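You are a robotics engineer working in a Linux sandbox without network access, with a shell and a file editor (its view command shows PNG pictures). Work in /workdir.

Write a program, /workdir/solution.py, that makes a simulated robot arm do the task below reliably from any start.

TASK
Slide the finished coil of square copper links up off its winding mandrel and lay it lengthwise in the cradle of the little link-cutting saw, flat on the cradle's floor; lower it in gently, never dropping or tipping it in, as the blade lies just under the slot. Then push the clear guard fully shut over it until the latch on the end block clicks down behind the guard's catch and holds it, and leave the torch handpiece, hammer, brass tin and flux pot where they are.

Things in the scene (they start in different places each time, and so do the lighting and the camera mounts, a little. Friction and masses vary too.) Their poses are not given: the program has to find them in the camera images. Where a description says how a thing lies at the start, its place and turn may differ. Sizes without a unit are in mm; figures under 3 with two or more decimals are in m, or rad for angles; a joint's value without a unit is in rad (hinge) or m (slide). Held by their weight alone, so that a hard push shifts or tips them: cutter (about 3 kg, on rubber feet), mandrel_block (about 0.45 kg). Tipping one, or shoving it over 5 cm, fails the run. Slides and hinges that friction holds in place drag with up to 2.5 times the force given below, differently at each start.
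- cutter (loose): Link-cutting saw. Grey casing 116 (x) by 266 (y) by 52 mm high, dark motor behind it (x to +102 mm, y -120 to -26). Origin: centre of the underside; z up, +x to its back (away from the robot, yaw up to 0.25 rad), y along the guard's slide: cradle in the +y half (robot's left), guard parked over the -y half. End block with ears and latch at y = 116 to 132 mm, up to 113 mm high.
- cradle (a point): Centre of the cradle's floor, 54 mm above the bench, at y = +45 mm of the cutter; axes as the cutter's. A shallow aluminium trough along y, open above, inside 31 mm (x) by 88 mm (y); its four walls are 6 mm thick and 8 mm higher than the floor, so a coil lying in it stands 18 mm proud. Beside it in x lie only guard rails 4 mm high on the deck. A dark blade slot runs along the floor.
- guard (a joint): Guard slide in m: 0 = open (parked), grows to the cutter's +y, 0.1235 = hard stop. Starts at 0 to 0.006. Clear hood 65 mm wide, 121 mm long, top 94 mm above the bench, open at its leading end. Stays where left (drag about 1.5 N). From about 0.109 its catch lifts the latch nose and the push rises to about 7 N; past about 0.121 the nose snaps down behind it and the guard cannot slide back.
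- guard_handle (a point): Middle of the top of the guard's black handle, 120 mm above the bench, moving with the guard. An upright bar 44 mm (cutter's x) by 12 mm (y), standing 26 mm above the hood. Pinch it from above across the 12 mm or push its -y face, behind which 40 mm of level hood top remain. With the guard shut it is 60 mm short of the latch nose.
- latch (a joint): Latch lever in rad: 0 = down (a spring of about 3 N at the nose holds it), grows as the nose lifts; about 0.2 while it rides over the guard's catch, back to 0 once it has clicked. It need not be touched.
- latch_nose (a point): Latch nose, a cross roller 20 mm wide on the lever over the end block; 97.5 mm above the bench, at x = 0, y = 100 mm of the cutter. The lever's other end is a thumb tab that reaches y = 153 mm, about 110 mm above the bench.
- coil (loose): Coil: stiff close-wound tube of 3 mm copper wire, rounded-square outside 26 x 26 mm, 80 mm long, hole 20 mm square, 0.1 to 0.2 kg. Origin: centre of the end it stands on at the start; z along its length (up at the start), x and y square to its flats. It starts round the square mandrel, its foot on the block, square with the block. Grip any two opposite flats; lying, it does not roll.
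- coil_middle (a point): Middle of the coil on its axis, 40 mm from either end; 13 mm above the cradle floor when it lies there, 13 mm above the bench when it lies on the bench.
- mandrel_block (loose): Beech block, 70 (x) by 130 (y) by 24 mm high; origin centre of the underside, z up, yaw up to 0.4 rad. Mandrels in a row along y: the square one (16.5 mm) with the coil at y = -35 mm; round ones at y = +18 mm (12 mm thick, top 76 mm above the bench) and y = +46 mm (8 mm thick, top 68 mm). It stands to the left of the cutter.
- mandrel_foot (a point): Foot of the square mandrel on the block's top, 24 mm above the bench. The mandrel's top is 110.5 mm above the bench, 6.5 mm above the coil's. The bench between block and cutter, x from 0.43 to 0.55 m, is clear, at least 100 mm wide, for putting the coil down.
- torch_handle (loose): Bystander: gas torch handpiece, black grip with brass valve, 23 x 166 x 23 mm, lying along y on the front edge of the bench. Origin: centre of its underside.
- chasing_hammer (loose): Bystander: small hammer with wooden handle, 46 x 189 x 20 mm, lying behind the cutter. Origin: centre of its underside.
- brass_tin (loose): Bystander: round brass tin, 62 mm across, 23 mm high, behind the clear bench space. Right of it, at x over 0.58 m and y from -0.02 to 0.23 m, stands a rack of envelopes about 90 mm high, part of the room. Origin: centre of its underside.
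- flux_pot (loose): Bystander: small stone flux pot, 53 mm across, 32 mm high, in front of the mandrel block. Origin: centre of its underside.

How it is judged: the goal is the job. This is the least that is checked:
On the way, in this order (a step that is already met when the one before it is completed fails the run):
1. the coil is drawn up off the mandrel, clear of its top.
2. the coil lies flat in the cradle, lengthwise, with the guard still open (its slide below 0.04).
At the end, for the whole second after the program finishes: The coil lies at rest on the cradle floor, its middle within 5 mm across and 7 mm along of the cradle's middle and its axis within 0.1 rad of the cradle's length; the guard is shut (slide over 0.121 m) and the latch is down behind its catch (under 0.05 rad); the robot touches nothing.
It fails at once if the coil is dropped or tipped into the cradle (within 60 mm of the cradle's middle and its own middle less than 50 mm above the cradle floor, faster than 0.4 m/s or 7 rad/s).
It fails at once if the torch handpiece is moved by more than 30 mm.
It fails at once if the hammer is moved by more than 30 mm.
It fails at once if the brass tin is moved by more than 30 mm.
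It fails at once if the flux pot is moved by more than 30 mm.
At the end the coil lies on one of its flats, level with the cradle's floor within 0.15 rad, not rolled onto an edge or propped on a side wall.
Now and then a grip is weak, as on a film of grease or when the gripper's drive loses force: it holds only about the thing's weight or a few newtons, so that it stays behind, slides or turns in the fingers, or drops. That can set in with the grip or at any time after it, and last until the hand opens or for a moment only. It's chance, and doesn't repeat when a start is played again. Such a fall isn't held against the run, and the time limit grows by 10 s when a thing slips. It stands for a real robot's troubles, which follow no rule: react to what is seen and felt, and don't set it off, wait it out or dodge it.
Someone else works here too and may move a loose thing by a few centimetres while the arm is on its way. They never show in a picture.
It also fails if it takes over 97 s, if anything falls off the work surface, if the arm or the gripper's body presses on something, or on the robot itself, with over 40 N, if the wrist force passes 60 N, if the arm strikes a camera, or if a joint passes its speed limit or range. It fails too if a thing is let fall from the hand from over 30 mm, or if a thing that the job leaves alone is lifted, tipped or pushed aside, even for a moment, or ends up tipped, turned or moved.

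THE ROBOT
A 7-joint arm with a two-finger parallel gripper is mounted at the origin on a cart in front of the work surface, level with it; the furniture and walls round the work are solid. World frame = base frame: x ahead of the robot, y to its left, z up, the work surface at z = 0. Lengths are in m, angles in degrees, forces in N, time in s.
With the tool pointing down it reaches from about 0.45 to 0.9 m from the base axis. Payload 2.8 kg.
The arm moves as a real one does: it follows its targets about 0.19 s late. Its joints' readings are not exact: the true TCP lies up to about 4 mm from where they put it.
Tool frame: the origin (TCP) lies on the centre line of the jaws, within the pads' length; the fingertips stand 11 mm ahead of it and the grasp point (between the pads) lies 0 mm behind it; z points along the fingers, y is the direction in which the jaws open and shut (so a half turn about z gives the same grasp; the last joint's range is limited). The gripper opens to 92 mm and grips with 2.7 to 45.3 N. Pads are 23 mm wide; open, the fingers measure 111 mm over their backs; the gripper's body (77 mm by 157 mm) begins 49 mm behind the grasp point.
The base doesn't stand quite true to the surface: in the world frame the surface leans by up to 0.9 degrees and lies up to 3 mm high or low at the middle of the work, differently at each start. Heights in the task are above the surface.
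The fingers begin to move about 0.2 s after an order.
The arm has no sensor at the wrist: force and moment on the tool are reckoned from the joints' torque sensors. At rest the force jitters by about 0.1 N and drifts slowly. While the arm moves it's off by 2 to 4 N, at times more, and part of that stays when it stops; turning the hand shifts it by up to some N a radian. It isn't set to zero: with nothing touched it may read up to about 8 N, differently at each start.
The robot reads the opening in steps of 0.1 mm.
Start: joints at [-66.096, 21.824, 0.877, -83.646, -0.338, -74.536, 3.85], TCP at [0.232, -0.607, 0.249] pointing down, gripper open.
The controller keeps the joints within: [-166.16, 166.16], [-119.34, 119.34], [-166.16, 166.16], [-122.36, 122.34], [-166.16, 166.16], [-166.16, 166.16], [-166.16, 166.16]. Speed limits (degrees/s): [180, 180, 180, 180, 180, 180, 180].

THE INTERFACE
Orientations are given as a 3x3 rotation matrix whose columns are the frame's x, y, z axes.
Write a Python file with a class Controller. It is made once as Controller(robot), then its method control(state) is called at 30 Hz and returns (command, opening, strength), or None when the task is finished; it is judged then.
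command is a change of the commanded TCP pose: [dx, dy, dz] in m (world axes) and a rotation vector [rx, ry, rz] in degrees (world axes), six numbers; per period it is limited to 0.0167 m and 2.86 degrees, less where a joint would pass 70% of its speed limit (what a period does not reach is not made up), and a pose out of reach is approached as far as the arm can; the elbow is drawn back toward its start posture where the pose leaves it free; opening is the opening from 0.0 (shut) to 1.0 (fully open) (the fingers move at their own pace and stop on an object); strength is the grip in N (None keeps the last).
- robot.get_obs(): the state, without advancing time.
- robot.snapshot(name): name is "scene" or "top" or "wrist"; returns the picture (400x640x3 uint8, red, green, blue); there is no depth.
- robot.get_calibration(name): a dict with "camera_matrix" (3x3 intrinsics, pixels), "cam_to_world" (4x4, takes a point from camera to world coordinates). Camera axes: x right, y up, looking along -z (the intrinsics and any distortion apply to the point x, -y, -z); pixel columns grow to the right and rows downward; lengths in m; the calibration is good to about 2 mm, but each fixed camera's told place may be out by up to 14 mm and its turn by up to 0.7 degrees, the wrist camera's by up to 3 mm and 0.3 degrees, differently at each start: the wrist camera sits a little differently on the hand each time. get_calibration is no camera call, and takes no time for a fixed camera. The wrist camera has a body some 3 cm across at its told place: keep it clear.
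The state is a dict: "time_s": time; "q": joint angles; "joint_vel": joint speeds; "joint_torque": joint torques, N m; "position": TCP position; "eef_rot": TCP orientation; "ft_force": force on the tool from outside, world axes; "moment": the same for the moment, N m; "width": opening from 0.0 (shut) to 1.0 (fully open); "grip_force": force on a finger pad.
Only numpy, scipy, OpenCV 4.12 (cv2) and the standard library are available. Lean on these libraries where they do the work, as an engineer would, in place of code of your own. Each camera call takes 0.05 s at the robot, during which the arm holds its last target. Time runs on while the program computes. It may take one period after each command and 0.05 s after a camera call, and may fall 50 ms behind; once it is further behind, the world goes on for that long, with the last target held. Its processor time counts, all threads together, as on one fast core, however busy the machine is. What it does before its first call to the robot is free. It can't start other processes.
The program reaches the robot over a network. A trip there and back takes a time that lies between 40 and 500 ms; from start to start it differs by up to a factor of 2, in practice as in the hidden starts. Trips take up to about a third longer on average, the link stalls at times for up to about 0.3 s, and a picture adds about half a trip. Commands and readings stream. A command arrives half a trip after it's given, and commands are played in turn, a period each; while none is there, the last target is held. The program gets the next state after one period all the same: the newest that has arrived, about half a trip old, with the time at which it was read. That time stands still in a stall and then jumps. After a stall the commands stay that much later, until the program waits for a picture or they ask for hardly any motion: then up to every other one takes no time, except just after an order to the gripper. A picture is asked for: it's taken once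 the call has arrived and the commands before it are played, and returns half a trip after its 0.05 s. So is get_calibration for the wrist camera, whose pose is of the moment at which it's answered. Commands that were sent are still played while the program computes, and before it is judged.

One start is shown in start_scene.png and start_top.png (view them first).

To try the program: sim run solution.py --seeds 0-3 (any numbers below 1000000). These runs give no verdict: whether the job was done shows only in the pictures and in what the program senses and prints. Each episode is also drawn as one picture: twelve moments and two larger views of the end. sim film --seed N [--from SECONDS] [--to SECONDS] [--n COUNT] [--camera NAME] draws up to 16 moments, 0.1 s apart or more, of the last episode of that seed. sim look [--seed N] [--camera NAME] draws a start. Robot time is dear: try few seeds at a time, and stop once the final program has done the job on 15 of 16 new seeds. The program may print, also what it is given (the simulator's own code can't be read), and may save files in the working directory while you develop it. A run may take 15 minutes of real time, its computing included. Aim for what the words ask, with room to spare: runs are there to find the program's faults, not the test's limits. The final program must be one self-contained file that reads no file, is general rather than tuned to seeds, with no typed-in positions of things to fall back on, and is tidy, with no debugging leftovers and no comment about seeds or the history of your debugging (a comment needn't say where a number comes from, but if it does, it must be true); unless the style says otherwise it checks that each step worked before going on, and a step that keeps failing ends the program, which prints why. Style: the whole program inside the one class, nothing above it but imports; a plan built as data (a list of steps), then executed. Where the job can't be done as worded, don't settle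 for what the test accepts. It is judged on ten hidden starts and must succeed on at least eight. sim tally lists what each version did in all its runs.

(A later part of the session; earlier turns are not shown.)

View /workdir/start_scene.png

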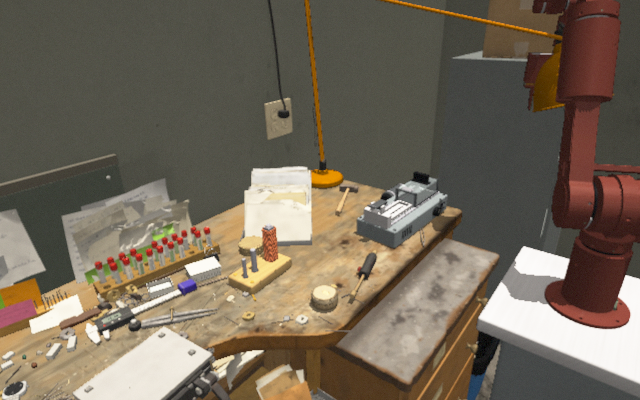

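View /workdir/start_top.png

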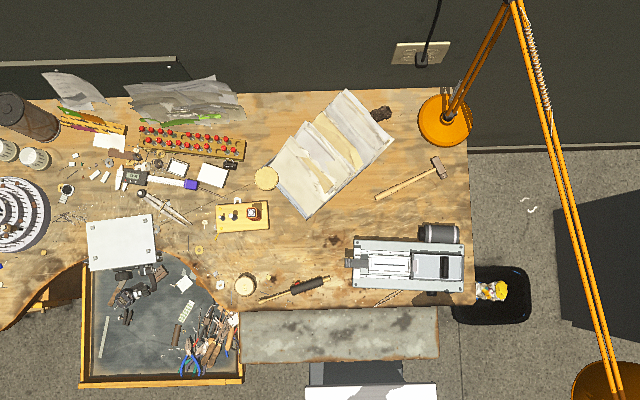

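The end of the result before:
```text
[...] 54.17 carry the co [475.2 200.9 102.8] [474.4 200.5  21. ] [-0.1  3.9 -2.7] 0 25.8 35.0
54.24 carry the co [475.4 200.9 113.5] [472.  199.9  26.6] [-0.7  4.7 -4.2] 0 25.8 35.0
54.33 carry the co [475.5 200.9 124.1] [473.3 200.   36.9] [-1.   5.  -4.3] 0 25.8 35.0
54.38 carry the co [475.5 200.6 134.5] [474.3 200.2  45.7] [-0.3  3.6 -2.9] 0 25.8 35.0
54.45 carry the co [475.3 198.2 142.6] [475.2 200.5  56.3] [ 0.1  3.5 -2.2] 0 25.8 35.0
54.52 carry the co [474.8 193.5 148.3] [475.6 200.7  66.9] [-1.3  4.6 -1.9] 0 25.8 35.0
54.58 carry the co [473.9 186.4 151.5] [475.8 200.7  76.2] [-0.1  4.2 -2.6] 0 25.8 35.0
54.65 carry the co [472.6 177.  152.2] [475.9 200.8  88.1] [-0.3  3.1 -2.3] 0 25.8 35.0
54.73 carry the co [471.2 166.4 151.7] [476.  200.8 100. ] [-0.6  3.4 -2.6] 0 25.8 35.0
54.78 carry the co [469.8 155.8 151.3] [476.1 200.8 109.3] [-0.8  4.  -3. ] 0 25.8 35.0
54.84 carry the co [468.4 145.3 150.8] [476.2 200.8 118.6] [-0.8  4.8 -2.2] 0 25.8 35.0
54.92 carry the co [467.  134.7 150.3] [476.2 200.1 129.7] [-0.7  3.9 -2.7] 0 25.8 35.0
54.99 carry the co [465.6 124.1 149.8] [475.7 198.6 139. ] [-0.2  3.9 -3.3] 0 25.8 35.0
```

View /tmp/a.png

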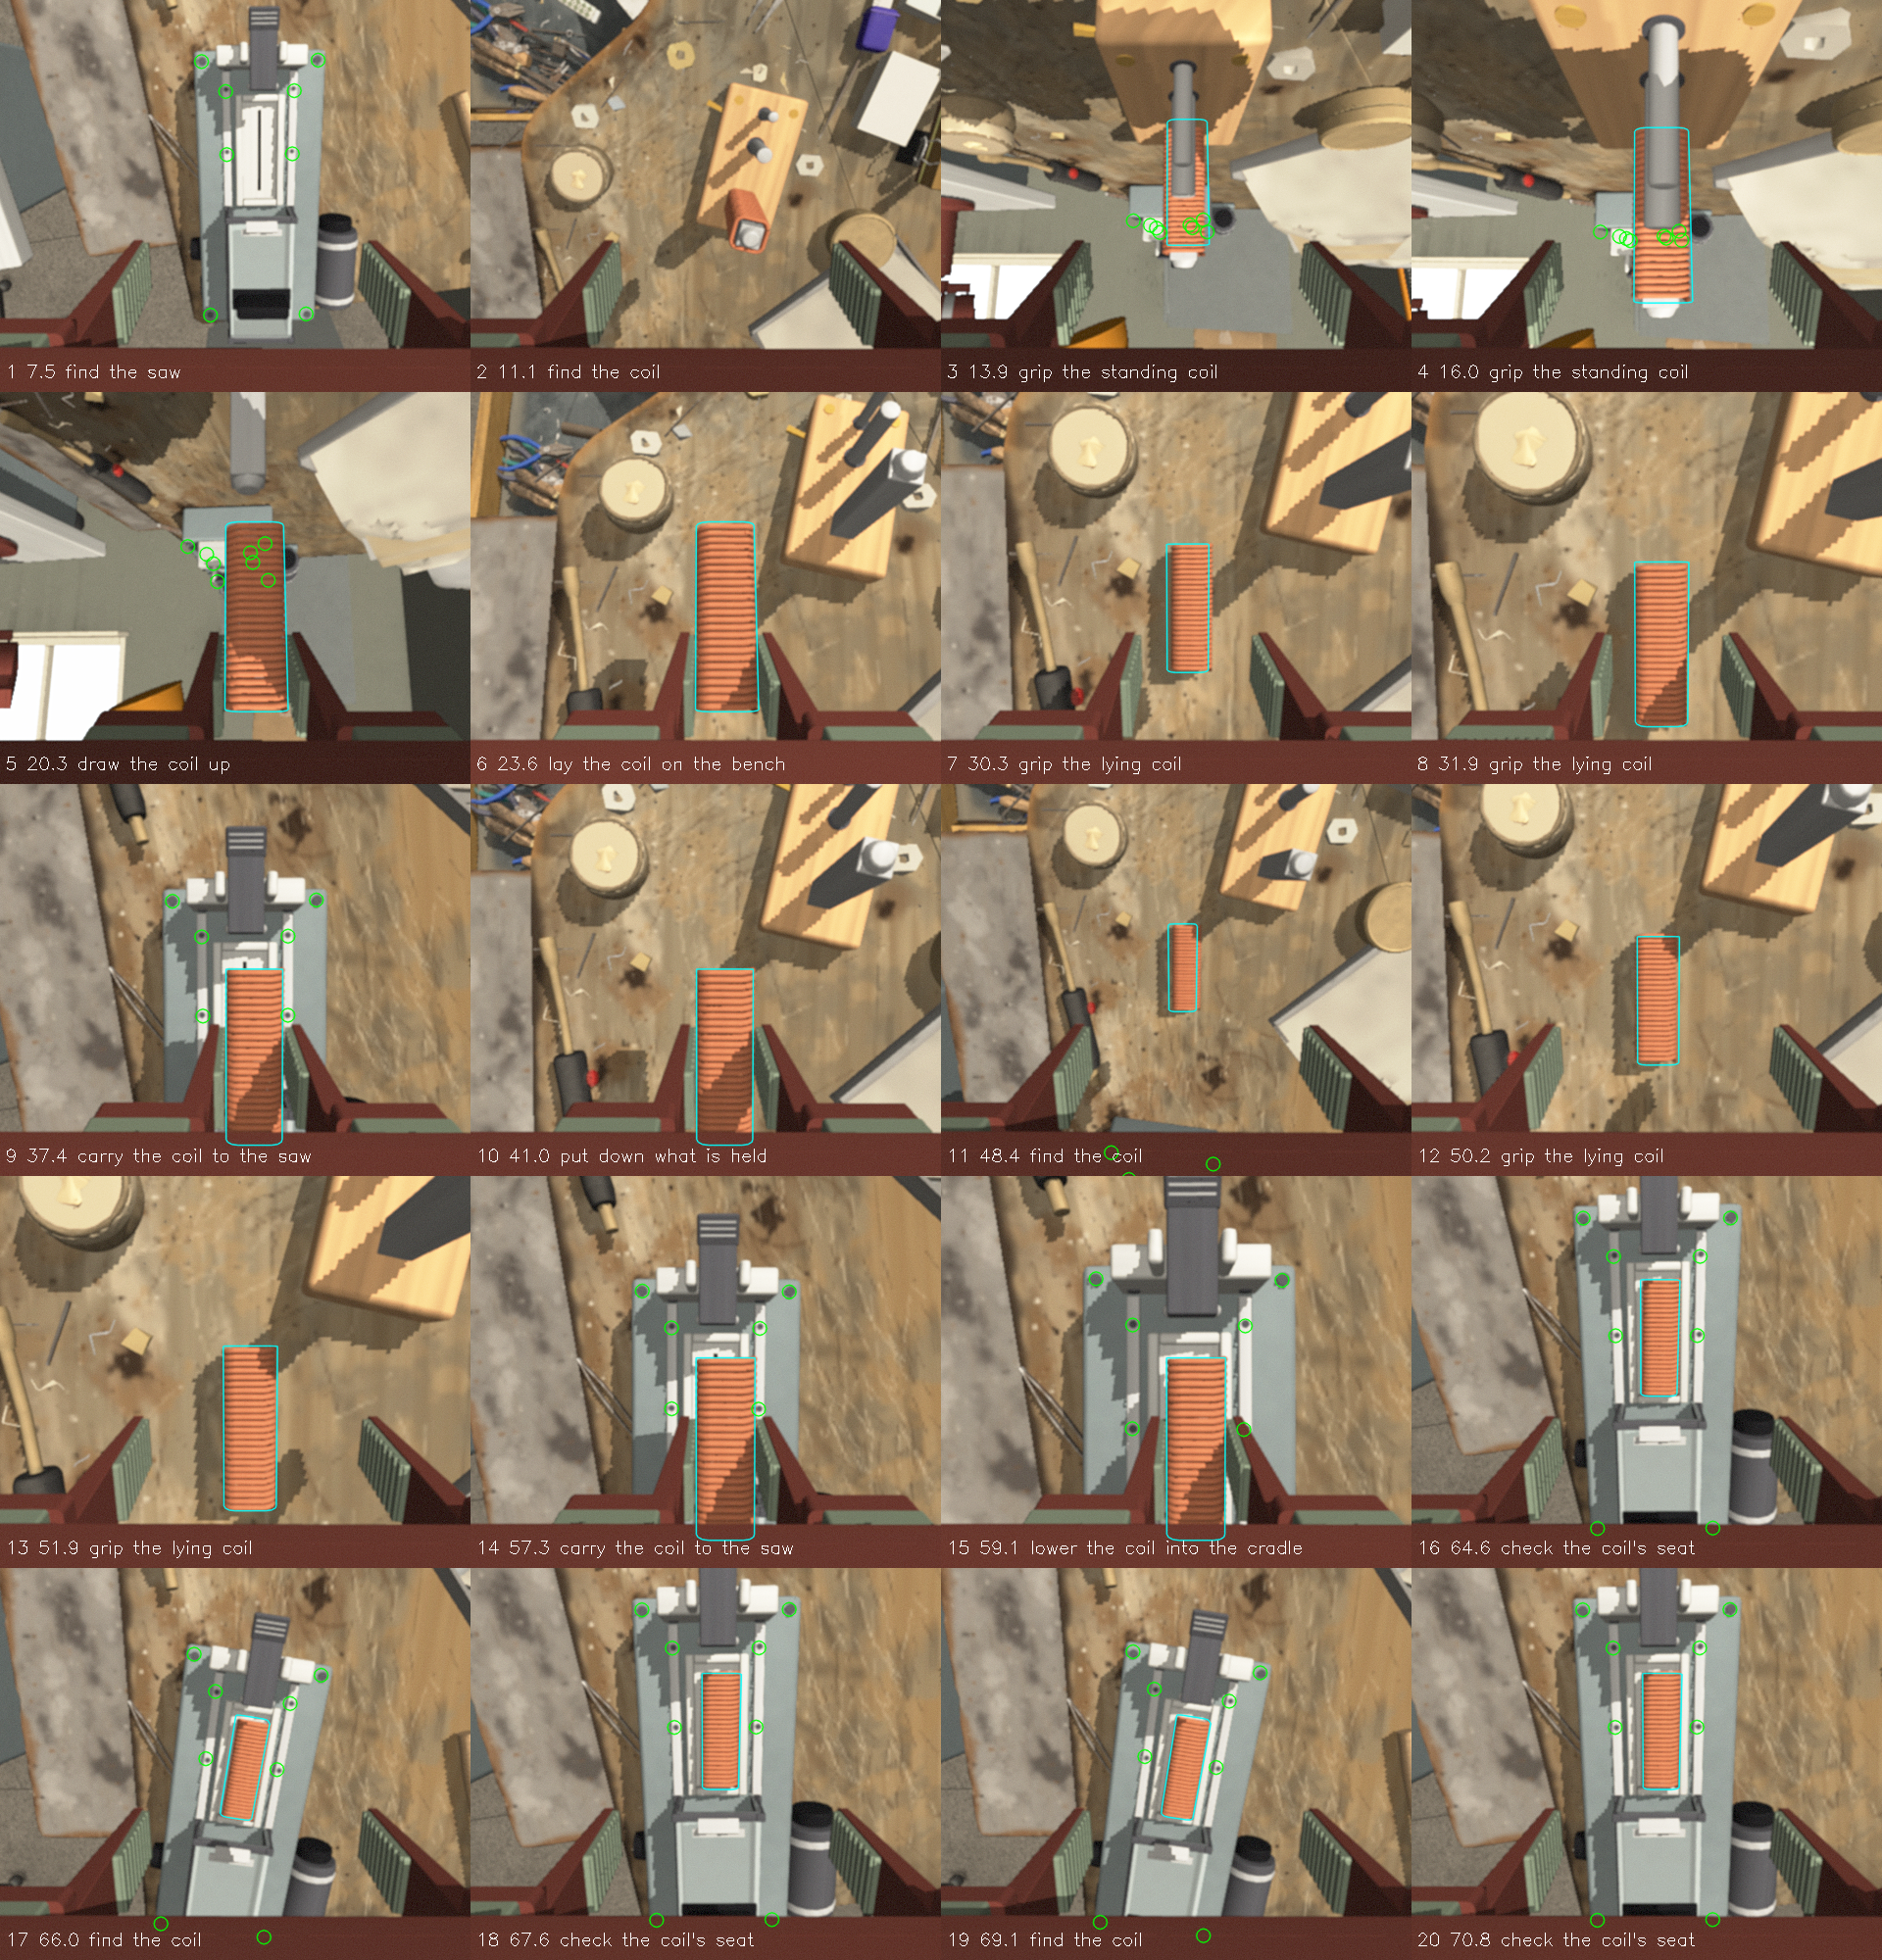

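```bash
cd /workdir; cat > dev/t5.py <<'E'
from dev.v import *
from dev.t1x import six
L,V=load('56915898');out=[]
for i in(8,9,10,14,15):
    c,v=mk(V[i]);p=c.fit_coil([v],c.coil,(5,3),(.01,.01,.01,0,0,.1)) if c.held is None else v.hand@c.fit_held(v)
    print(i,six(p),six(np.linalg.inv(p)@v.hand@c.POINT_DOWN),V[i]['st']['width']*92,six(v.hand@c.POINT_DOWN))
    im=cv2.resize(V[i]['img'][140:360,275:395,::-1],None,fx=4,fy=4,interpolation=cv2.INTER_CUBIC)
    f=lambda q:((q-[275,140]+.5)*4).astype('i4')
    cv2.polylines(im,[cv2.convexHull(f(c.project(v,c.apply(p,c.coil_shape()))))],1,(255,255,0))
    for q in f(c.coil_outline(v,p,5)[3]):cv2.circle(im,q,1,(0,255,0),-1)
    out.append(im)
cv2.imwrite('/tmp/a.png',np.hstack(out));out=[]
for i in(1,14,15,16):
    c,v=mk(V[i]);s=V[2]['saw']
    out.append(c.rectify(v,v.image,s@c.pose((0,0,.054)),np.array([-.065,-.01]),(520,620),.00025)[::-1,:,::-1])
cv2.imwrite('/tmp/b.png',np.hstack(out))
E
python3 -m dev.t5; python3 -m dev.f 56915898 33 37.5 4
```

View /tmp/a.png

View /tmp/b.png

```text
8 [457.5 218.5   3.8  89.7   0.    0. ] [ -2.5  -1.5  36.3   0.  -11.5  -0.2] 47.93081458833807 [459.  216.   40.1  89.8 -11.5  -0.2]
9 [441.9 -65.1 126.6  81.4   2.7  -0.2] [  1.8  -0.   22.2  -0.  -14.2   0. ] 25.53457086700153 [442.2 -62.3 148.7  81.4 -11.5  -0.2]
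10 [473.2 199.3  91.7  89.9  -0.   -0.1] [  1.6   0.   22.2   0.  -14.2  -0. ] 25.53457086700153 [473.2 200.9 114.   90.  -14.2  -0.1]
14 [442.3 -63.3 126.2  81.8   2.3  -0.2] [  0.3   0.   16.3   0.  -13.8  -0. ] 25.81987333478926 [442.4 -62.4 142.6  81.8 -11.5  -0.2]
15 [441.7 -62.9  72.4  81.4  -0.   -0.2] [  0.4  -0.   16.3  -0.  -13.8  -0. ] 25.81987333478926 [441.7 -62.5  88.8  81.4 -13.8  -0.2]
33.02 grip the lyi [457.4 220.2  19.2] [458.7 219.9  21.1] [ 0.2  4.5 -0.4] 42 41.9 0.0
33.14 grip the lyi [457.4 220.2  19.2] [458.8 220.   20.7] [-0.3  4.3 -0.5] 0 41.9 0.0
33.27 grip the lyi [457.4 220.2  19.2] [458.8 220.1  20.5] [-0.2  4.5 -0.5] 0 41.9 0.0
33.42 grip the lyi [457.4 220.2  19.2] [458.8 220.1  20.5] [-0.3  4.2 -0.6] 0 41.9 0.0
33.53 grip the lyi [457.4 220.2  19.2] [458.8 220.1  20.5] [-0.2  4.5 -0.7] 0 39.1 0.0
33.68 carry the co [457.5 220.2  22.8] [459.1 220.1  20.4] [-0.1  4.3 -0.5] 0 25.8 35.0
33.82 carry the co [457.6 220.2  35.8] [459.1 220.1  20.4] [-0.   4.3 -0.6] 0 25.8 35.0
33.95 carry the co [457.9 220.2  56.5] [459.1 220.1  20.4] [-0.1  4.2 -0.5] 0 25.8 35.0
34.08 carry the co [458.1 220.2  77.9] [457.8 219.8  22.3] [-0.6  3.9 -3.3] 0 25.8 35.0
34.22 carry the co [458.3 220.2  99.2] [456.  219.   35.2] [-0.3  4.9 -2.9] 0 25.8 35.0
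34.35 carry the co [458.5 220.2 120.5] [458.1 219.6  55.3] [-1.3  4.3 -2.4] 0 25.8 35.0
34.48 carry the co [458.7 219.7 141.4] [458.9 220.1  76.6] [-0.1  4.  -2. ] 0 25.8 35.0
34.61 carry the co [458.4 212.2 154.9] [459.1 220.2  96.5] [-0.9  4.3 -3.9] 0 25.8 35.0
34.72 carry the co [457.4 195.2 158.4] [459.3 220.1 113.8] [-0.4  4.3 -2.4] 0 25.8 35.0
34.88 carry the co [456.  173.9 157.5] [459.3 219.1 138.9] [-0.4  4.1 -2.2] 0 25.8 35.0
35.02 carry the co [454.6 152.6 156.6] [458.3 212.8 152.8] [ 0.2  5.1 -2.3] 0 25.8 35.0
35.14 carry the co [453.3 131.4 155.7] [460.  198.8 158.8] [-0.4  5.  -1.7] 0 25.8 35.0
35.28 carry the co [451.9 110.1 154.8] [458.4 176.2 159.1] [ 0.3  4.6 -1.8] 0 25.8 35.0
35.41 carry the co [450.5  88.8 153.9] [457.  155.3 158.1] [-0.5  4.8 -3.9] 0 25.5 35.0
35.53 carry the co [449.2  67.5 153. ] [456.  134.1 157.3] [-1.   5.1 -2.2] 0 25.5 35.0
35.67 carry the co [447.8  46.3 152.1] [454.2 112.2 156.3] [-0.7  4.5 -2.6] 0 25.5 35.0
35.82 carry the co [446.4  25.  151.2] [452.5  90.2 155.3] [-0.1  4.3 -2.1] 0 25.5 35.0
35.94 carry the co [445.1   3.7 150.3] [451.2  70.6 154.4] [-0.1  3.5 -2.3] 0 25.5 35.0
36.08 carry the co [443.7 -17.5 149.4] [449.8  49.6 153.8] [-0.7  3.7 -1.8] 0 25.5 35.0
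36.22 carry the co [442.4 -38.8 148.5] [448.5  27.1 153.6] [ 0.3  4.6 -2.2] 0 25.5 35.0
36.36 carry the co [441.3 -55.3 147.8] [447.6   4.3 152.1] [ 0.3  3.9 -1.8] 0 25.5 35.0
36.48 carry the co [440.8 -62.3 147.5] [444.9 -14.3 150.2] [-0.2  3.4 -2.8] 0 25.5 35.0
36.62 carry the co [440.8 -62.6 147.5] [443.1 -37.3 149.2] [-0.2  4.1 -2.5] 0 25.5 35.0
36.74 carry the co [440.8 -62.6 147.5] [442.4 -51.2 148.8] [ 0.1  3.1 -3.1] 0 25.5 35.0
36.89 carry the co [440.8 -62.6 147.5] [442.  -60.4 148.6] [-0.3  2.9 -3.4] 0 25.5 35.0
37.01 carry the co [440.8 -62.6 147.5] [442.2 -61.4 148.6] [-0.5  3.4 -3.8] 0 25.5 35.0
[ WARN:0@0.832] global loadsave.cpp:1063 imwrite_ Unsupported depth image for selected encoder is fallbacked to CV_8U.
```

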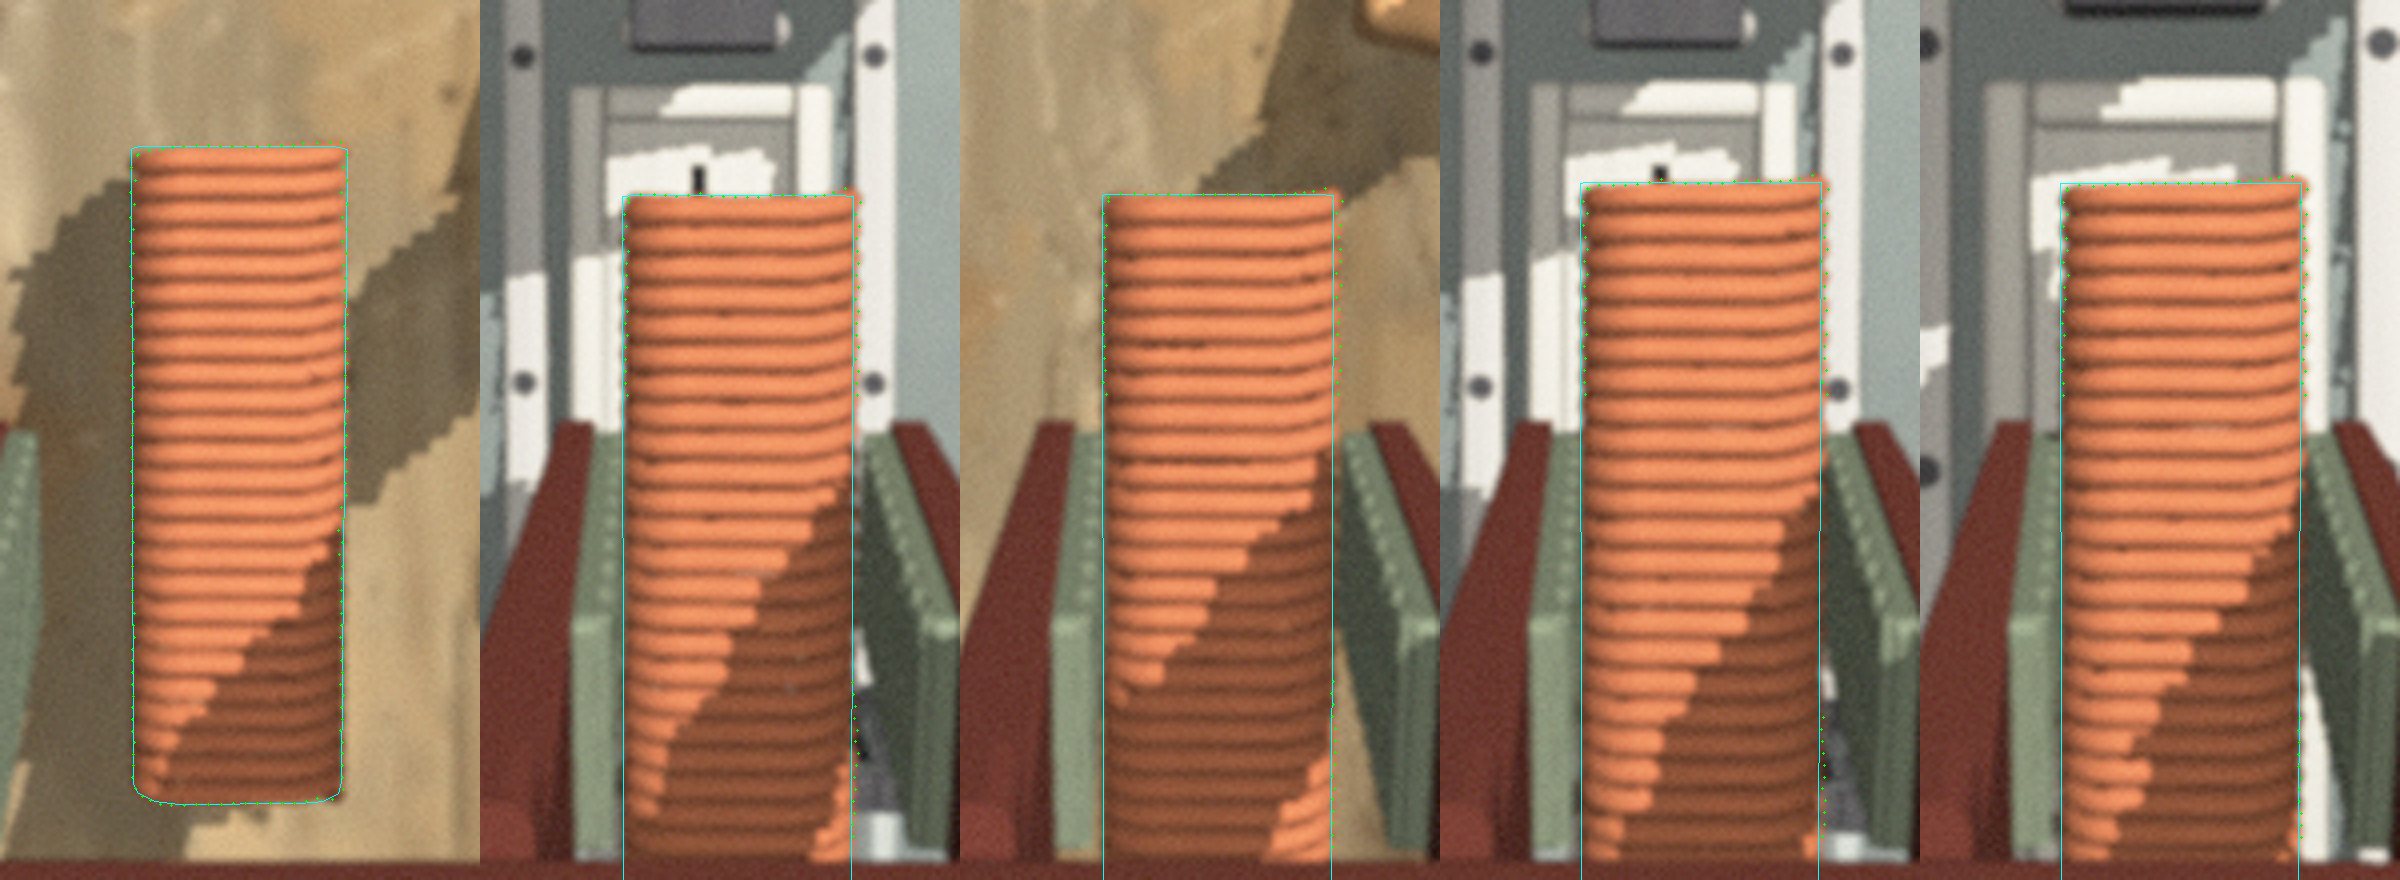

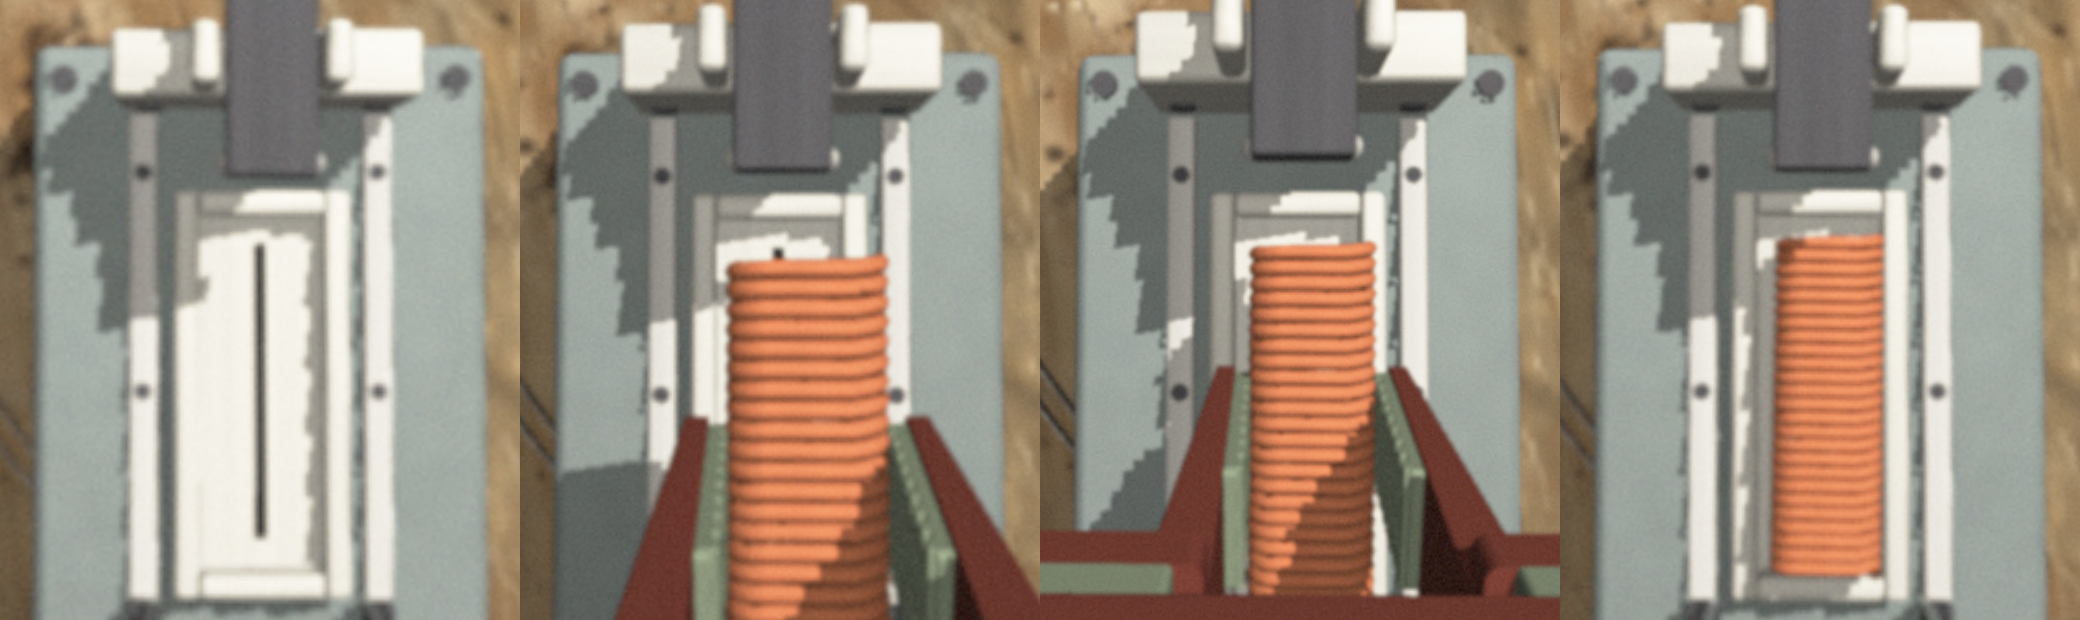

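```bash
cd /workdir; cat > dev/t6.py <<'E'
from dev.v import *
from dev.t1x import six
from scipy.optimize import least_squares
keys=sys.argv[1:]
obs=[];S=[]
for j,k in enumerate(keys):
    L,V=load(k);S.append(V[2]['saw'])
    for i,d in enumerate(V):
        if not any(w in d['step'] for w in('saw','lower','seat','latch')):continue
        c,v=mk(d);orig=c.refine
        def rf(p,s,m,r):
            o=orig(p,s,m,r);f=m(o[0],2)[0];obs.append((j,i,v,f));print(k,i,six(p),six(o[0]),o[1],len(f[1]));return o
        c.refine=rf
        try:c.fit_saw(v,S[-1],.04)
        except C.Failure as e:print(e)
def model(P,g):
    Q=P.copy()
    for p,q in zip(P,Q):
        if p[0]==0:continue
        q[:]=(np.sign(p[0])*g[0],g[1] if p[1]<.07 else g[2],g[3]) if abs(p[0])<.04 else (np.sign(p[0])*g[4],g[5] if p[1]>0 else g[6],g[7])
    return Q
g0=np.array([.0297,.045,.1,.0565,.05,.125,-.125,.052])
def f(x,sep=0):
    o=[]
    for j,i,v,(_,P,N,U) in obs:
        e=x[8+6*j:14+6*j];T=S[j]@c.pose(e[:3],*e[3:]);o.append(((c.project(v,c.apply(T,model(P,g0+x[:8])))-U)*N).sum(1))
    if sep:return o
    return np.concatenate(o+[x[:8]/[.002,.0001,.002,.001,.002,.002,.002,.002]*.3]+[x[8:].reshape(-1,6)[:,4:].ravel()/.008*.3])
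s=least_squares(f,np.zeros(8+6*len(keys)),loss='cauchy',f_scale=.7,x_scale=.001);print((g0+s.x[:8])*1e3)
for j in range(len(keys)):e=s.x[8+6*j:14+6*j];print(six(S[j]@c.pose(e[:3],*e[3:])))
for o,r in zip(obs,f(s.x,1)):print(o[:2],r.round(1))
def ribs(c,v,p):
    best=[]
    for dz in np.arange(-.012,.012,.0005):
        x=np.arange(-.034,.036,.0002);P=np.stack(np.broadcast_arrays(x[:,None],np.linspace(-.004,.004,5)[None],.0125+dz),-1)
        px=c.project(v,c.apply(p,P));ok=px[:,2,1]<345;g=np.log(c.sample(v.image,px)[...,0].mean(1));g=np.clip(g-cv2.blur(g[:,None],(1,15))[:,0],-.08,.08)
        best.append((abs((g*np.exp(2j*np.pi*x/.003))[ok].mean()),dz))
    return max(best)
for k in keys:
    L,V=load(k)
    for i,d in enumerate(V):
        if 'lying' in d['step'] or 'carry' in d['step'] or 'seat' in d['step']:
            c,v=mk(d);p=c.coil if c.held is None else v.hand@c.held;a,dz=ribs(c,v,p);print(k,i,d['step'],'cam dist %.0f rib z %.1f tcp %.1f'%((v.camera[2,3]-p[2,3])*1e3,(p[2,3]+dz)*1e3,v.hand[2,3]*1e3),round(a,3))
E
python3 -m dev.t6 719314fa 56915898
```

```text
719314fa 1 [482.6 -43.8  -3.5  12.9   0.    0. ] [482.7 -44.3  -4.2  12.9   0.    0. ] 21 23
719314fa 9 [481.7 -44.5  -3.5  12.9   0.    0. ] [482.2 -44.7  -4.8  12.9   0.    0. ] 10 10
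719314fa 10 [482.6 -43.8  -3.5  12.9   0.    0. ] [482.4 -44.4  -4.5  13.    0.    0. ] 9 12
719314fa 11 [482.3 -44.9  -3.5  12.9   0.    0. ] [482.2 -44.4  -3.6  12.7   0.    0. ] 9 10
56915898 1 [ 434.3 -106.1   -4.8   -8.5    0.     0. ] [ 434.2 -107.1   -5.    -8.5    0.     0. ] 18 19
56915898 9 [ 433.7 -106.5   -4.8   -8.5    0.     0. ] [ 434.5 -107.3  -11.    -8.1    0.     0. ] 9 10
56915898 14 [ 433.2 -106.4   -4.8   -8.5    0.     0. ] [ 433.6 -107.2  -11.7   -8.6    0.     0. ] 7 8
56915898 15 [ 433.2 -106.4   -4.8   -8.5    0.     0. ] [ 432.6 -105.9  -10.7   -9.     0.     0. ] 9 10
56915898 16 [ 433.9 -105.5   -4.8   -8.5    0.     0. ] [ 434.3 -106.5  -10.9   -8.4    0.     0. ] 6 8
the saw's screws and slot do not fit
56915898 18 [ 433.8 -106.    -4.8   -8.5    0.     0. ] [ 434.  -106.8  -11.    -8.6    0.     0. ] 6 8
the saw's screws and slot do not fit
56915898 20 [ 433.7 -106.5   -4.8   -8.5    0.     0. ] [ 433.8 -106.7  -11.9   -8.6    0.     0. ] 6 6
the saw's screws and slot do not fit
[  29.7937   44.9983  100.1189   50.5044   50.1565  124.2662 -125.2871   48.0312]
[484.  -44.3   1.7  13.1  -1.7  -0.3]
[ 433.7 -107.6   -3.3   -8.5    0.3   -1.9]
(0, 1) [-0.7  0.2 -0.6  0.3 -0.   3.   0.3  0.  -0.2  0.  -0.4  0.3 -0.1 -0.5 -0.1 -0.1 -0.2 -0.2 -0.3 -0.2 -0.2 -0.3 -0.4]
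(0, 9) [ 0.4 -0.4  0.1 -0.4 -0.  -0.5  0.6 -0.8  0.3  0.3]
(0, 10) [ 0.1  1.4  0.2 -0.   0.1  0.   0.1  0.8  0.4 -0.4 -0.1  0.2]
(0, 11) [-0.   0.1 -0.1  0.2 -0.2  0.   0.2 -0.2 -0.1  0.1]
(1, 1) [-0.5  0.9 -1.1  0.4 -0.2  0.9 -0.6  0.4 -0.4 -0.2 -0.1 -0.1 -0.2 -0.2 -0.1 -0.1 -0.1 -0.1 -0.1]
(1, 9) [ 0.2 -0.3 -0.  -1.3 -0.3 -1.3 -0.3 -0.2  0.2 -1.2]
(1, 14) [ 0.1 -0.1  0.2 -1.   0.9 -1.1  0.  -1. ]
(1, 15) [ 2.1  0.2  1.   1.1  0.7  0.1  1.8 -0.8  0.5 -0.1]
(1, 16) [ 0.1  1.3 -0.1  0.5 -0.5  1.4 -0.   0.8]
(1, 18) [-0.1  0.6 -0.4 -0.   0.3 -0.3 -0.2 -0.1]
(1, 20) [ 0.1  0.6 -0.  -0.2  0.2 -0. ]
719314fa 7 grip the lying coil cam dist 213 rib z 19.5 tcp 92.0 0.03
719314fa 8 grip the lying coil cam dist 163 rib z 17.5 tcp 42.0 0.031
719314fa 9 carry the coil to the saw cam dist 142 rib z 143.4 tcp 148.4 0.032
719314fa 11 check the coil's seat cam dist 245 rib z 71.9 tcp 177.0 0.029
56915898 7 grip the lying coil cam dist 226 rib z 12.9 tcp 89.1 0.046
56915898 8 grip the lying coil cam dist 178 rib z 12.4 tcp 40.1 0.046
56915898 9 carry the coil to the saw cam dist 157 rib z 134.9 tcp 148.7 0.047
56915898 12 grip the lying coil cam dist 226 rib z 13.2 tcp 87.3 0.045
56915898 13 grip the lying coil cam dist 178 rib z 12.2 tcp 38.4 0.047
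56915898 14 carry the coil to the saw cam dist 157 rib z 136.3 tcp 142.6 0.047
56915898 16 check the coil's seat cam dist 248 rib z 67.7 tcp 170.3 0.042
56915898 18 check the coil's seat cam dist 248 rib z 67.1 tcp 170.4 0.041
56915898 20 check the coil's seat cam dist 248 rib z 67.1 tcp 170.4 0.041
```

```bash
cd /workdir; python3 - <<'E'
from dev.ed import *
between("    def come_to_rest(","    def recognise_coil",'''    def fit_outline(self, views, coil, spread, radii):
        return self.refine(
            coil, spread, lambda pose, radius: [self.coil_outline(view, pose, radius) for view in views], radii)[0]

    def fit_ribs(self, view, coil):
        """Corrects the coil's distance and pitch from the spacing of the turns on its upper flat,
        which tells them far better than its outline. Returns None if the turns do not show."""
        along = np.arange(-0.035, 0.035, 0.0003)
        strip = np.stack(np.broadcast_arrays(along[:, None], np.linspace(-0.004, 0.004, 5), self.RIB_HEIGHT), axis=-1)
        pixels = self.project(view, self.apply(coil, strip))
        shade = np.log(self.sample(view.image, pixels)[..., 0].mean(axis=1) + 6)
        ripple = np.clip(shade - uniform_filter1d(shade, 10), -0.06, 0.06) * self.sample(view.free, pixels)[:, 2]
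        eye = np.linalg.solve(coil, view.camera[:, 3])[:3]
        sight = strip[:, 2] - eye
        options = []
        for pitch in np.arange(-0.24, 0.241, 0.015):
            axis, _, normal = self.pose(pitch=pitch)[:3, :3].T
            scales = np.arange(0.88, 1.12, 0.002)
            depths = self.RIB_HEIGHT - scales * (eye @ normal)
            phases = np.outer(depths, (sight @ axis) / (sight @ normal)) * (2 * np.pi / self.RIB_SPACING)
            strength = np.hypot(np.cos(phases) @ ripple, np.sin(phases) @ ripple)
            options.append((strength.max(), pitch, scales[strength.argmax()]))
        strength, pitch, scale = max(options)
        if strength < 0.5 * np.abs(ripple).sum() or eye[2] < 0.6 * np.linalg.norm(eye):
            return None
        return coil @ self.pose(eye * (1 - scale), pitch=pitch)

    def fit_standing(self, views, coil, radii, turn=0.2):
        upright = self.pose(coil[:3, 3], np.arctan2(-coil[0, 1], coil[1, 1]), np.pi / 2)
        return self.fit_outline(views, upright, (0.01, 0.01, 0.01, turn, 0, 0), radii)

    def fit_lying(self, view, coil, radii):
        """Fits a coil that lies or leans; one that is nearly level is taken to be quite so."""
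        coil = self.fit_outline([view], coil, (0.01, 0.01, 0.005, 0, 0, 0.2), radii)
        ribbed = self.fit_ribs(view, coil)
        if ribbed is None:
            return coil
        pitch = -np.arcsin(ribbed[2, 0])
        coil = self.pose(ribbed[:3, 3], np.arctan2(-ribbed[0, 1], ribbed[1, 1]), pitch * (abs(pitch) > 0.06))
        return self.fit_outline([view], coil, (0.01, 0.01, 0, 0, 0, 0.2), (5, 2))

''')
rep("fits.append(self.fit_coil([view], expected, (10, 5, 3)))","fits.append(self.fit_lying(view, expected, (10, 5)))")
between("            families = (product(","        if score(coil) < 0.7:",'''            families = (product((0.04, 0.064, 0.09), np.arange(4) * np.pi / 8, (np.pi / 2,)),
                        product((0.013, 0.037, 0.07, 0.107), (yaw - 0.1, yaw, yaw + 0.1), (0.0,)),
                        product((0.027, 0.045, 0.075), (yaw,), (-0.65, -0.35)),
                        product((0.027, 0.045, 0.075), (yaw,), (0.35, 0.65)))
            upright, *lying = (max((self.pose(self.unproject(view, centre, self.saw[2, 3] + height), *angles)
                                    for height, *angles in family), key=score) for family in families)
            fits.append(self.fit_standing([view], upright, (12, 6, 3)))
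            fits += [self.fit_lying(view, start, (12, 5)) for start in lying if score(start) > 0.55]
        coil = max(fits, key=lambda fit: score(fit) - 0.03 * (0.01 < abs(fit[2, 0]) < 0.99))
''')
between("        expected = view.hand @ self.held\n","        held = np.linalg.inv(view.hand) @ coil",'''        coil = self.fit_outline([view], view.hand @ self.held, (0.005, 0.001, 0, 0, 0, 0.01), (10, 4))
        if score(coil) < 0.88 or self.fit_ribs(view, coil) is None:
            starts = [view.hand @ self.pose(pitch=swing) @ self.held @ self.pose((slide, 0, sink))
                      for swing, slide, sink in product(np.arange(-1.8, 0.7, 0.2), (-0.01, 0.0, 0.01, 0.02), (0.0, -0.005))]
            fits = [self.fit_outline([view], start, (0.01, 0.001, 0.002, 0, 0.2, 0.01), (12, 6, 3))
                    for start in sorted(starts, key=score)[-3:]]
            coil = max(fits + [coil], key=score)
        ribbed = self.fit_ribs(view, coil)
        if ribbed is not None:
            coil = self.fit_outline([view], ribbed, (0.005, 0.001, 0, 0, 0, 0.01), (6, 2))
''')
between("        keep_yaw = ","        if (np.linalg.norm(seen",'''        radii = (20, 10, 5, 3)
        seen = self.fit_standing([view], self.coil, radii, turn=0) if self.standing() else self.fit_lying(view, self.coil, radii)
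''')
rep("        self.set_coil(self.fit_coil(self.coil_views, seen, (4, 2), keep_yaw))","        self.set_coil(self.fit_standing(self.coil_views, seen, (4, 2), turn=0) if self.standing() else seen)")
rep("    COIL_ON_BLOCK =","    RIB_SPACING, RIB_HEIGHT = 0.00308, 0.0125\n    COIL_ON_BLOCK =")
between("    SCREWS =","    SLOT =",'''    RAIL_SCREWS = np.array(list(product((-0.0295, 0.0295), (0.045, 0.100), (0.0555,))))
    CORNER_SCREWS = np.array(list(product((-0.050, 0.050), (-0.125, 0.125), (0.052,))))
''')
between("        ring = cv2.circle(","        def on_map",'''
        def darkness(surround, blur):
            """How much darker each place is than the darkest part of its surround."""
            blurred = cv2.GaussianBlur(light, None, blur[0], sigmaY=blur[1])
            return np.maximum(cv2.erode(blurred, surround) - blurred, 0) * neutral

        small, large = (cv2.circle(np.zeros((2 * r + 1, 2 * r + 1), np.uint8), (r, r), r, 1) for r in (5, 10))
        # Each kind of mark: its map, its points, its usual contrast, its vote, its search window.
        marks = ((darkness(small, (1.2, 1.2)), self.RAIL_SCREWS, 0.2, 1.0, (17, 17)),
                 (darkness(large, (2.0, 2.0)), self.CORNER_SCREWS, 0.15, 1.0, (21, 21)),
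                 (darkness(large[10:11], (1.0, 4.0)), self.SLOT, 0.7, 0.3, (15, 1)))

''')
rep("for image, full, weight, points in ((spots, 0.15, 1.0, self.SCREWS), (lines, 0.7, 0.3, self.SLOT))]","for image, points, full, weight, _ in marks]")
rep("for image, points, least, window in ((spots, self.SCREWS, 0.06, (19, 19)), (lines, self.SLOT, 0.3, (15, 1))):","for image, points, full, _, window in marks:")
rep("if patch.max() > least:","if patch.max() > 0.4 * full:")
save()
E
sed -i 's/c.SCREWS/np.vstack([c.RAIL_SCREWS,c.CORNER_SCREWS])/' dev/v.py
python3 - <<'E'
t=open('/workdir/dev/t6.py').read()
t=t[:t.index('def ribs')].replace("[.0297,.045,.1,.0565","[.0295,.045,.1,.0555").replace("/.008*.3","/.003*.3")+'''
for k in keys:
    L,V=load(k)
    for i,d in enumerate(V):
        c,v=mk(d)
        if c.held is not None: print(k,i,d['step'],'held',six(np.linalg.inv(c.fit_held(v))@c.POINT_DOWN),c.fit_ribs(v,v.hand@c.held) is not None)
        elif 'lying' in d['step']: print(k,i,d['step'],six(c.fit_lying(v,c.coil,(20,10,5,3))),six(c.fit_ribs(v,c.coil)))
        elif 'seat' in d['step'] or 'find the coil' in d['step']: print(k,i,d['step'],six(c.recognise_coil(v)))
'''
open('/workdir/dev/t6.py','w').write(t)
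E
python3 -m dev.t6 719314fa 56915898
```

```text
719314fa 1 [482.6 -43.8  -3.5  12.9   0.    0. ] [482.7 -44.4  -3.1  12.9   0.    0. ] 21 23
719314fa 9 [482.2 -44.4  -3.5  12.9   0.    0. ] [481.9 -44.7  -3.1  12.7   0.    0. ] 10 11
719314fa 10 [482.1 -43.9  -3.5  12.9   0.    0. ] [482.1 -44.3  -3.3  12.7   0.    0. ] 10 12
719314fa 11 [482.3 -44.9  -3.5  12.9   0.    0. ] [482.1 -44.6  -3.3  12.7   0.    0. ] 11 12
56915898 1 [ 434.4 -105.6   -4.8   -8.5    0.     0. ] [ 434.4 -105.3   -3.8   -8.4    0.     0. ] 22 25
56915898 9 [ 433.7 -106.5   -4.8   -8.5    0.     0. ] [ 433.7 -106.5   -9.    -8.6    0.     0. ] 10 12
56915898 14 [ 433.7 -106.5   -4.8   -8.5    0.     0. ] [ 433.7 -106.4   -9.    -8.6    0.     0. ] 10 12
56915898 15 [ 433.2 -106.4   -4.8   -8.5    0.     0. ] [ 432.6 -106.3  -10.6   -9.     0.     0. ] 8 10
56915898 16 [ 433.9 -105.5   -4.8   -8.5    0.     0. ] [ 434.2 -105.4   -8.8   -8.5    0.     0. ] 10 12
56915898 18 [ 433.8 -106.    -4.8   -8.5    0.     0. ] [ 434.  -106.    -9.7   -8.6    0.     0. ] 10 12
56915898 20 [ 433.8 -106.    -4.8   -8.5    0.     0. ] [ 433.9 -105.9   -9.3   -8.6    0.     0. ] 10 12
[  29.4234   44.9944   99.822    52.1048   50.1639  123.8816 -123.5485   47.1297]
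[483.8 -43.6   1.6  13.   -1.7   0.1]
[ 433.7 -107.7   -0.9   -8.5    0.    -2.6]
(0, 1) [-0.4  0.1  0.3  0.1 -0.5  0.1  0.1  0.1 -0.5  0.3 -0.3 -3.4 -0.5  0.3 -0.2 -0.2 -0.2 -0.3 -0.3 -0.3 -0.3 -0.3 -0.4]
(0, 9) [ 0.3 -0.1  0.3 -0.2  0.6 -0.5  0.3 -0.7  0.1 -0.5  0.2]
(0, 10) [-0.   2.   0.   0.3  0.4  1.6  0.5 -0.2  0.2  0.  -0.2  0.2]
(0, 11) [ 0.1 -0.   0.   0.1  0.1 -0.2  0.5 -1.9 -0.2  0.  -0.2  0.1]
(1, 1) [-0.3  0.5 -0.4  0.7 -0.5  0.4 -0.6  0.6 -0.6  0.5 -1.1  0.3  0.1 -0.3 -0.6  0.4 -0.2 -0.2 -0.2 -0.2 -0.2 -0.2 -0.2 -0.2 -0.2]
(1, 9) [ 0.3 -0.8  0.2 -0.9  0.2 -1.2  0.1 -0.9 -0.1 -1.2  0.2 -1.2]
(1, 14) [ 0.3 -0.6  0.  -0.7  0.5 -0.9 -0.1 -0.7  0.1 -0.9  0.  -1. ]
(1, 15) [ 1.   0.4  0.8  0.2  0.8  0.2  0.7  0.1  0.5 -0.2]
(1, 16) [ 0.1  0.6  0.   0.9 -0.2  0.5 -0.2  1.  -0.1  0.5 -0.   0.7]
(1, 18) [-0.   0.1 -0.1 -0.  -0.2 -0.2 -0.2  0.1 -0.4 -0.  -0.2 -0.2]
(1, 20) [ 0.2 -0.   0.1  0.1  0.2 -0.1 -0.   0.1 -0.1 -0.2  0.1 -0. ]
719314fa 2 find the coil [552.4 299.5  62.1  87.7  90.    0. ]
719314fa 5 draw the coil up held [-20.9   0.    5.3   0.  -25.8   0. ] True
719314fa 6 lay the coil on the bench held [-21.1   0.    5.    0.  -26.7   0. ] True
719314fa 7 grip the lying coil [473.6 226.9  15.6  89.7   0.    0. ] [471.9 231.2  15.3  90.   -0.9   0. ]
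719314fa 8 grip the lying coil [473.6 226.7  12.8  89.9   0.    0. ] [473.7 227.6  13.9  89.9   0.    0. ]
719314fa 9 carry the coil to the saw held [-0.6  0.   9.5  0.  -0.9  0. ] True
719314fa 10 lower the coil into the cradle held [-0.6  0.   8.6  0.   0.   0. ] True
719314fa 11 check the coil's seat [470.5   1.   63.7 102.8   0.    0. ]
56915898 2 find the coil [542.8 285.1  52.1  75.   90.    0. ]
56915898 5 draw the coil up held [-21.3   0.    5.6   0.  -27.5   0. ] True
56915898 6 lay the coil on the bench held [-22.7   0.    7.5   0.  -25.8   0. ] True
56915898 7 grip the lying coil [457.6 219.9   7.5  89.7   0.    0. ] [455.  219.    7.   90.    0.9   0. ]
56915898 8 grip the lying coil [457.4 219.4   6.4  89.7   0.    0. ] [457.7 219.8   6.5  89.8   2.6   0. ]
56915898 9 carry the coil to the saw held [  3.1   0.   17.6   0.  -11.5   0. ] True
56915898 10 put down what is held held [  2.9   0.   17.8   0.  -11.6   0. ] True
56915898 11 find the coil [475.7 199.    8.1  89.8   0.    0. ]
56915898 12 grip the lying coil [474.4 201.3   7.1  89.7   0.    0. ] [475.7 199.1   7.1  89.8   0.9   0. ]
56915898 13 grip the lying coil [474.2 201.3   6.9  89.7   0.    0. ] [474.6 201.2   6.9  89.4   0.9   0. ]
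56915898 14 carry the coil to the saw held [  0.3   0.   11.7   0.  -14.    0. ] True
56915898 15 lower the coil into the cradle held [  0.4   0.   11.4   0.  -13.8   0. ] True
56915898 16 check the coil's seat [442.5 -60.1  60.1  80.7   0.    0. ]
56915898 17 find the coil [442.9 -62.8  56.   80.3   6.3   0.1]
56915898 18 check the coil's seat [442.5 -60.3  59.9  80.8   0.    0. ]
56915898 19 find the coil [442.8 -62.6  56.3  80.4   6.3   0.1]
56915898 20 check the coil's seat [442.4 -60.2  59.8  80.7   0.    0. ]
```

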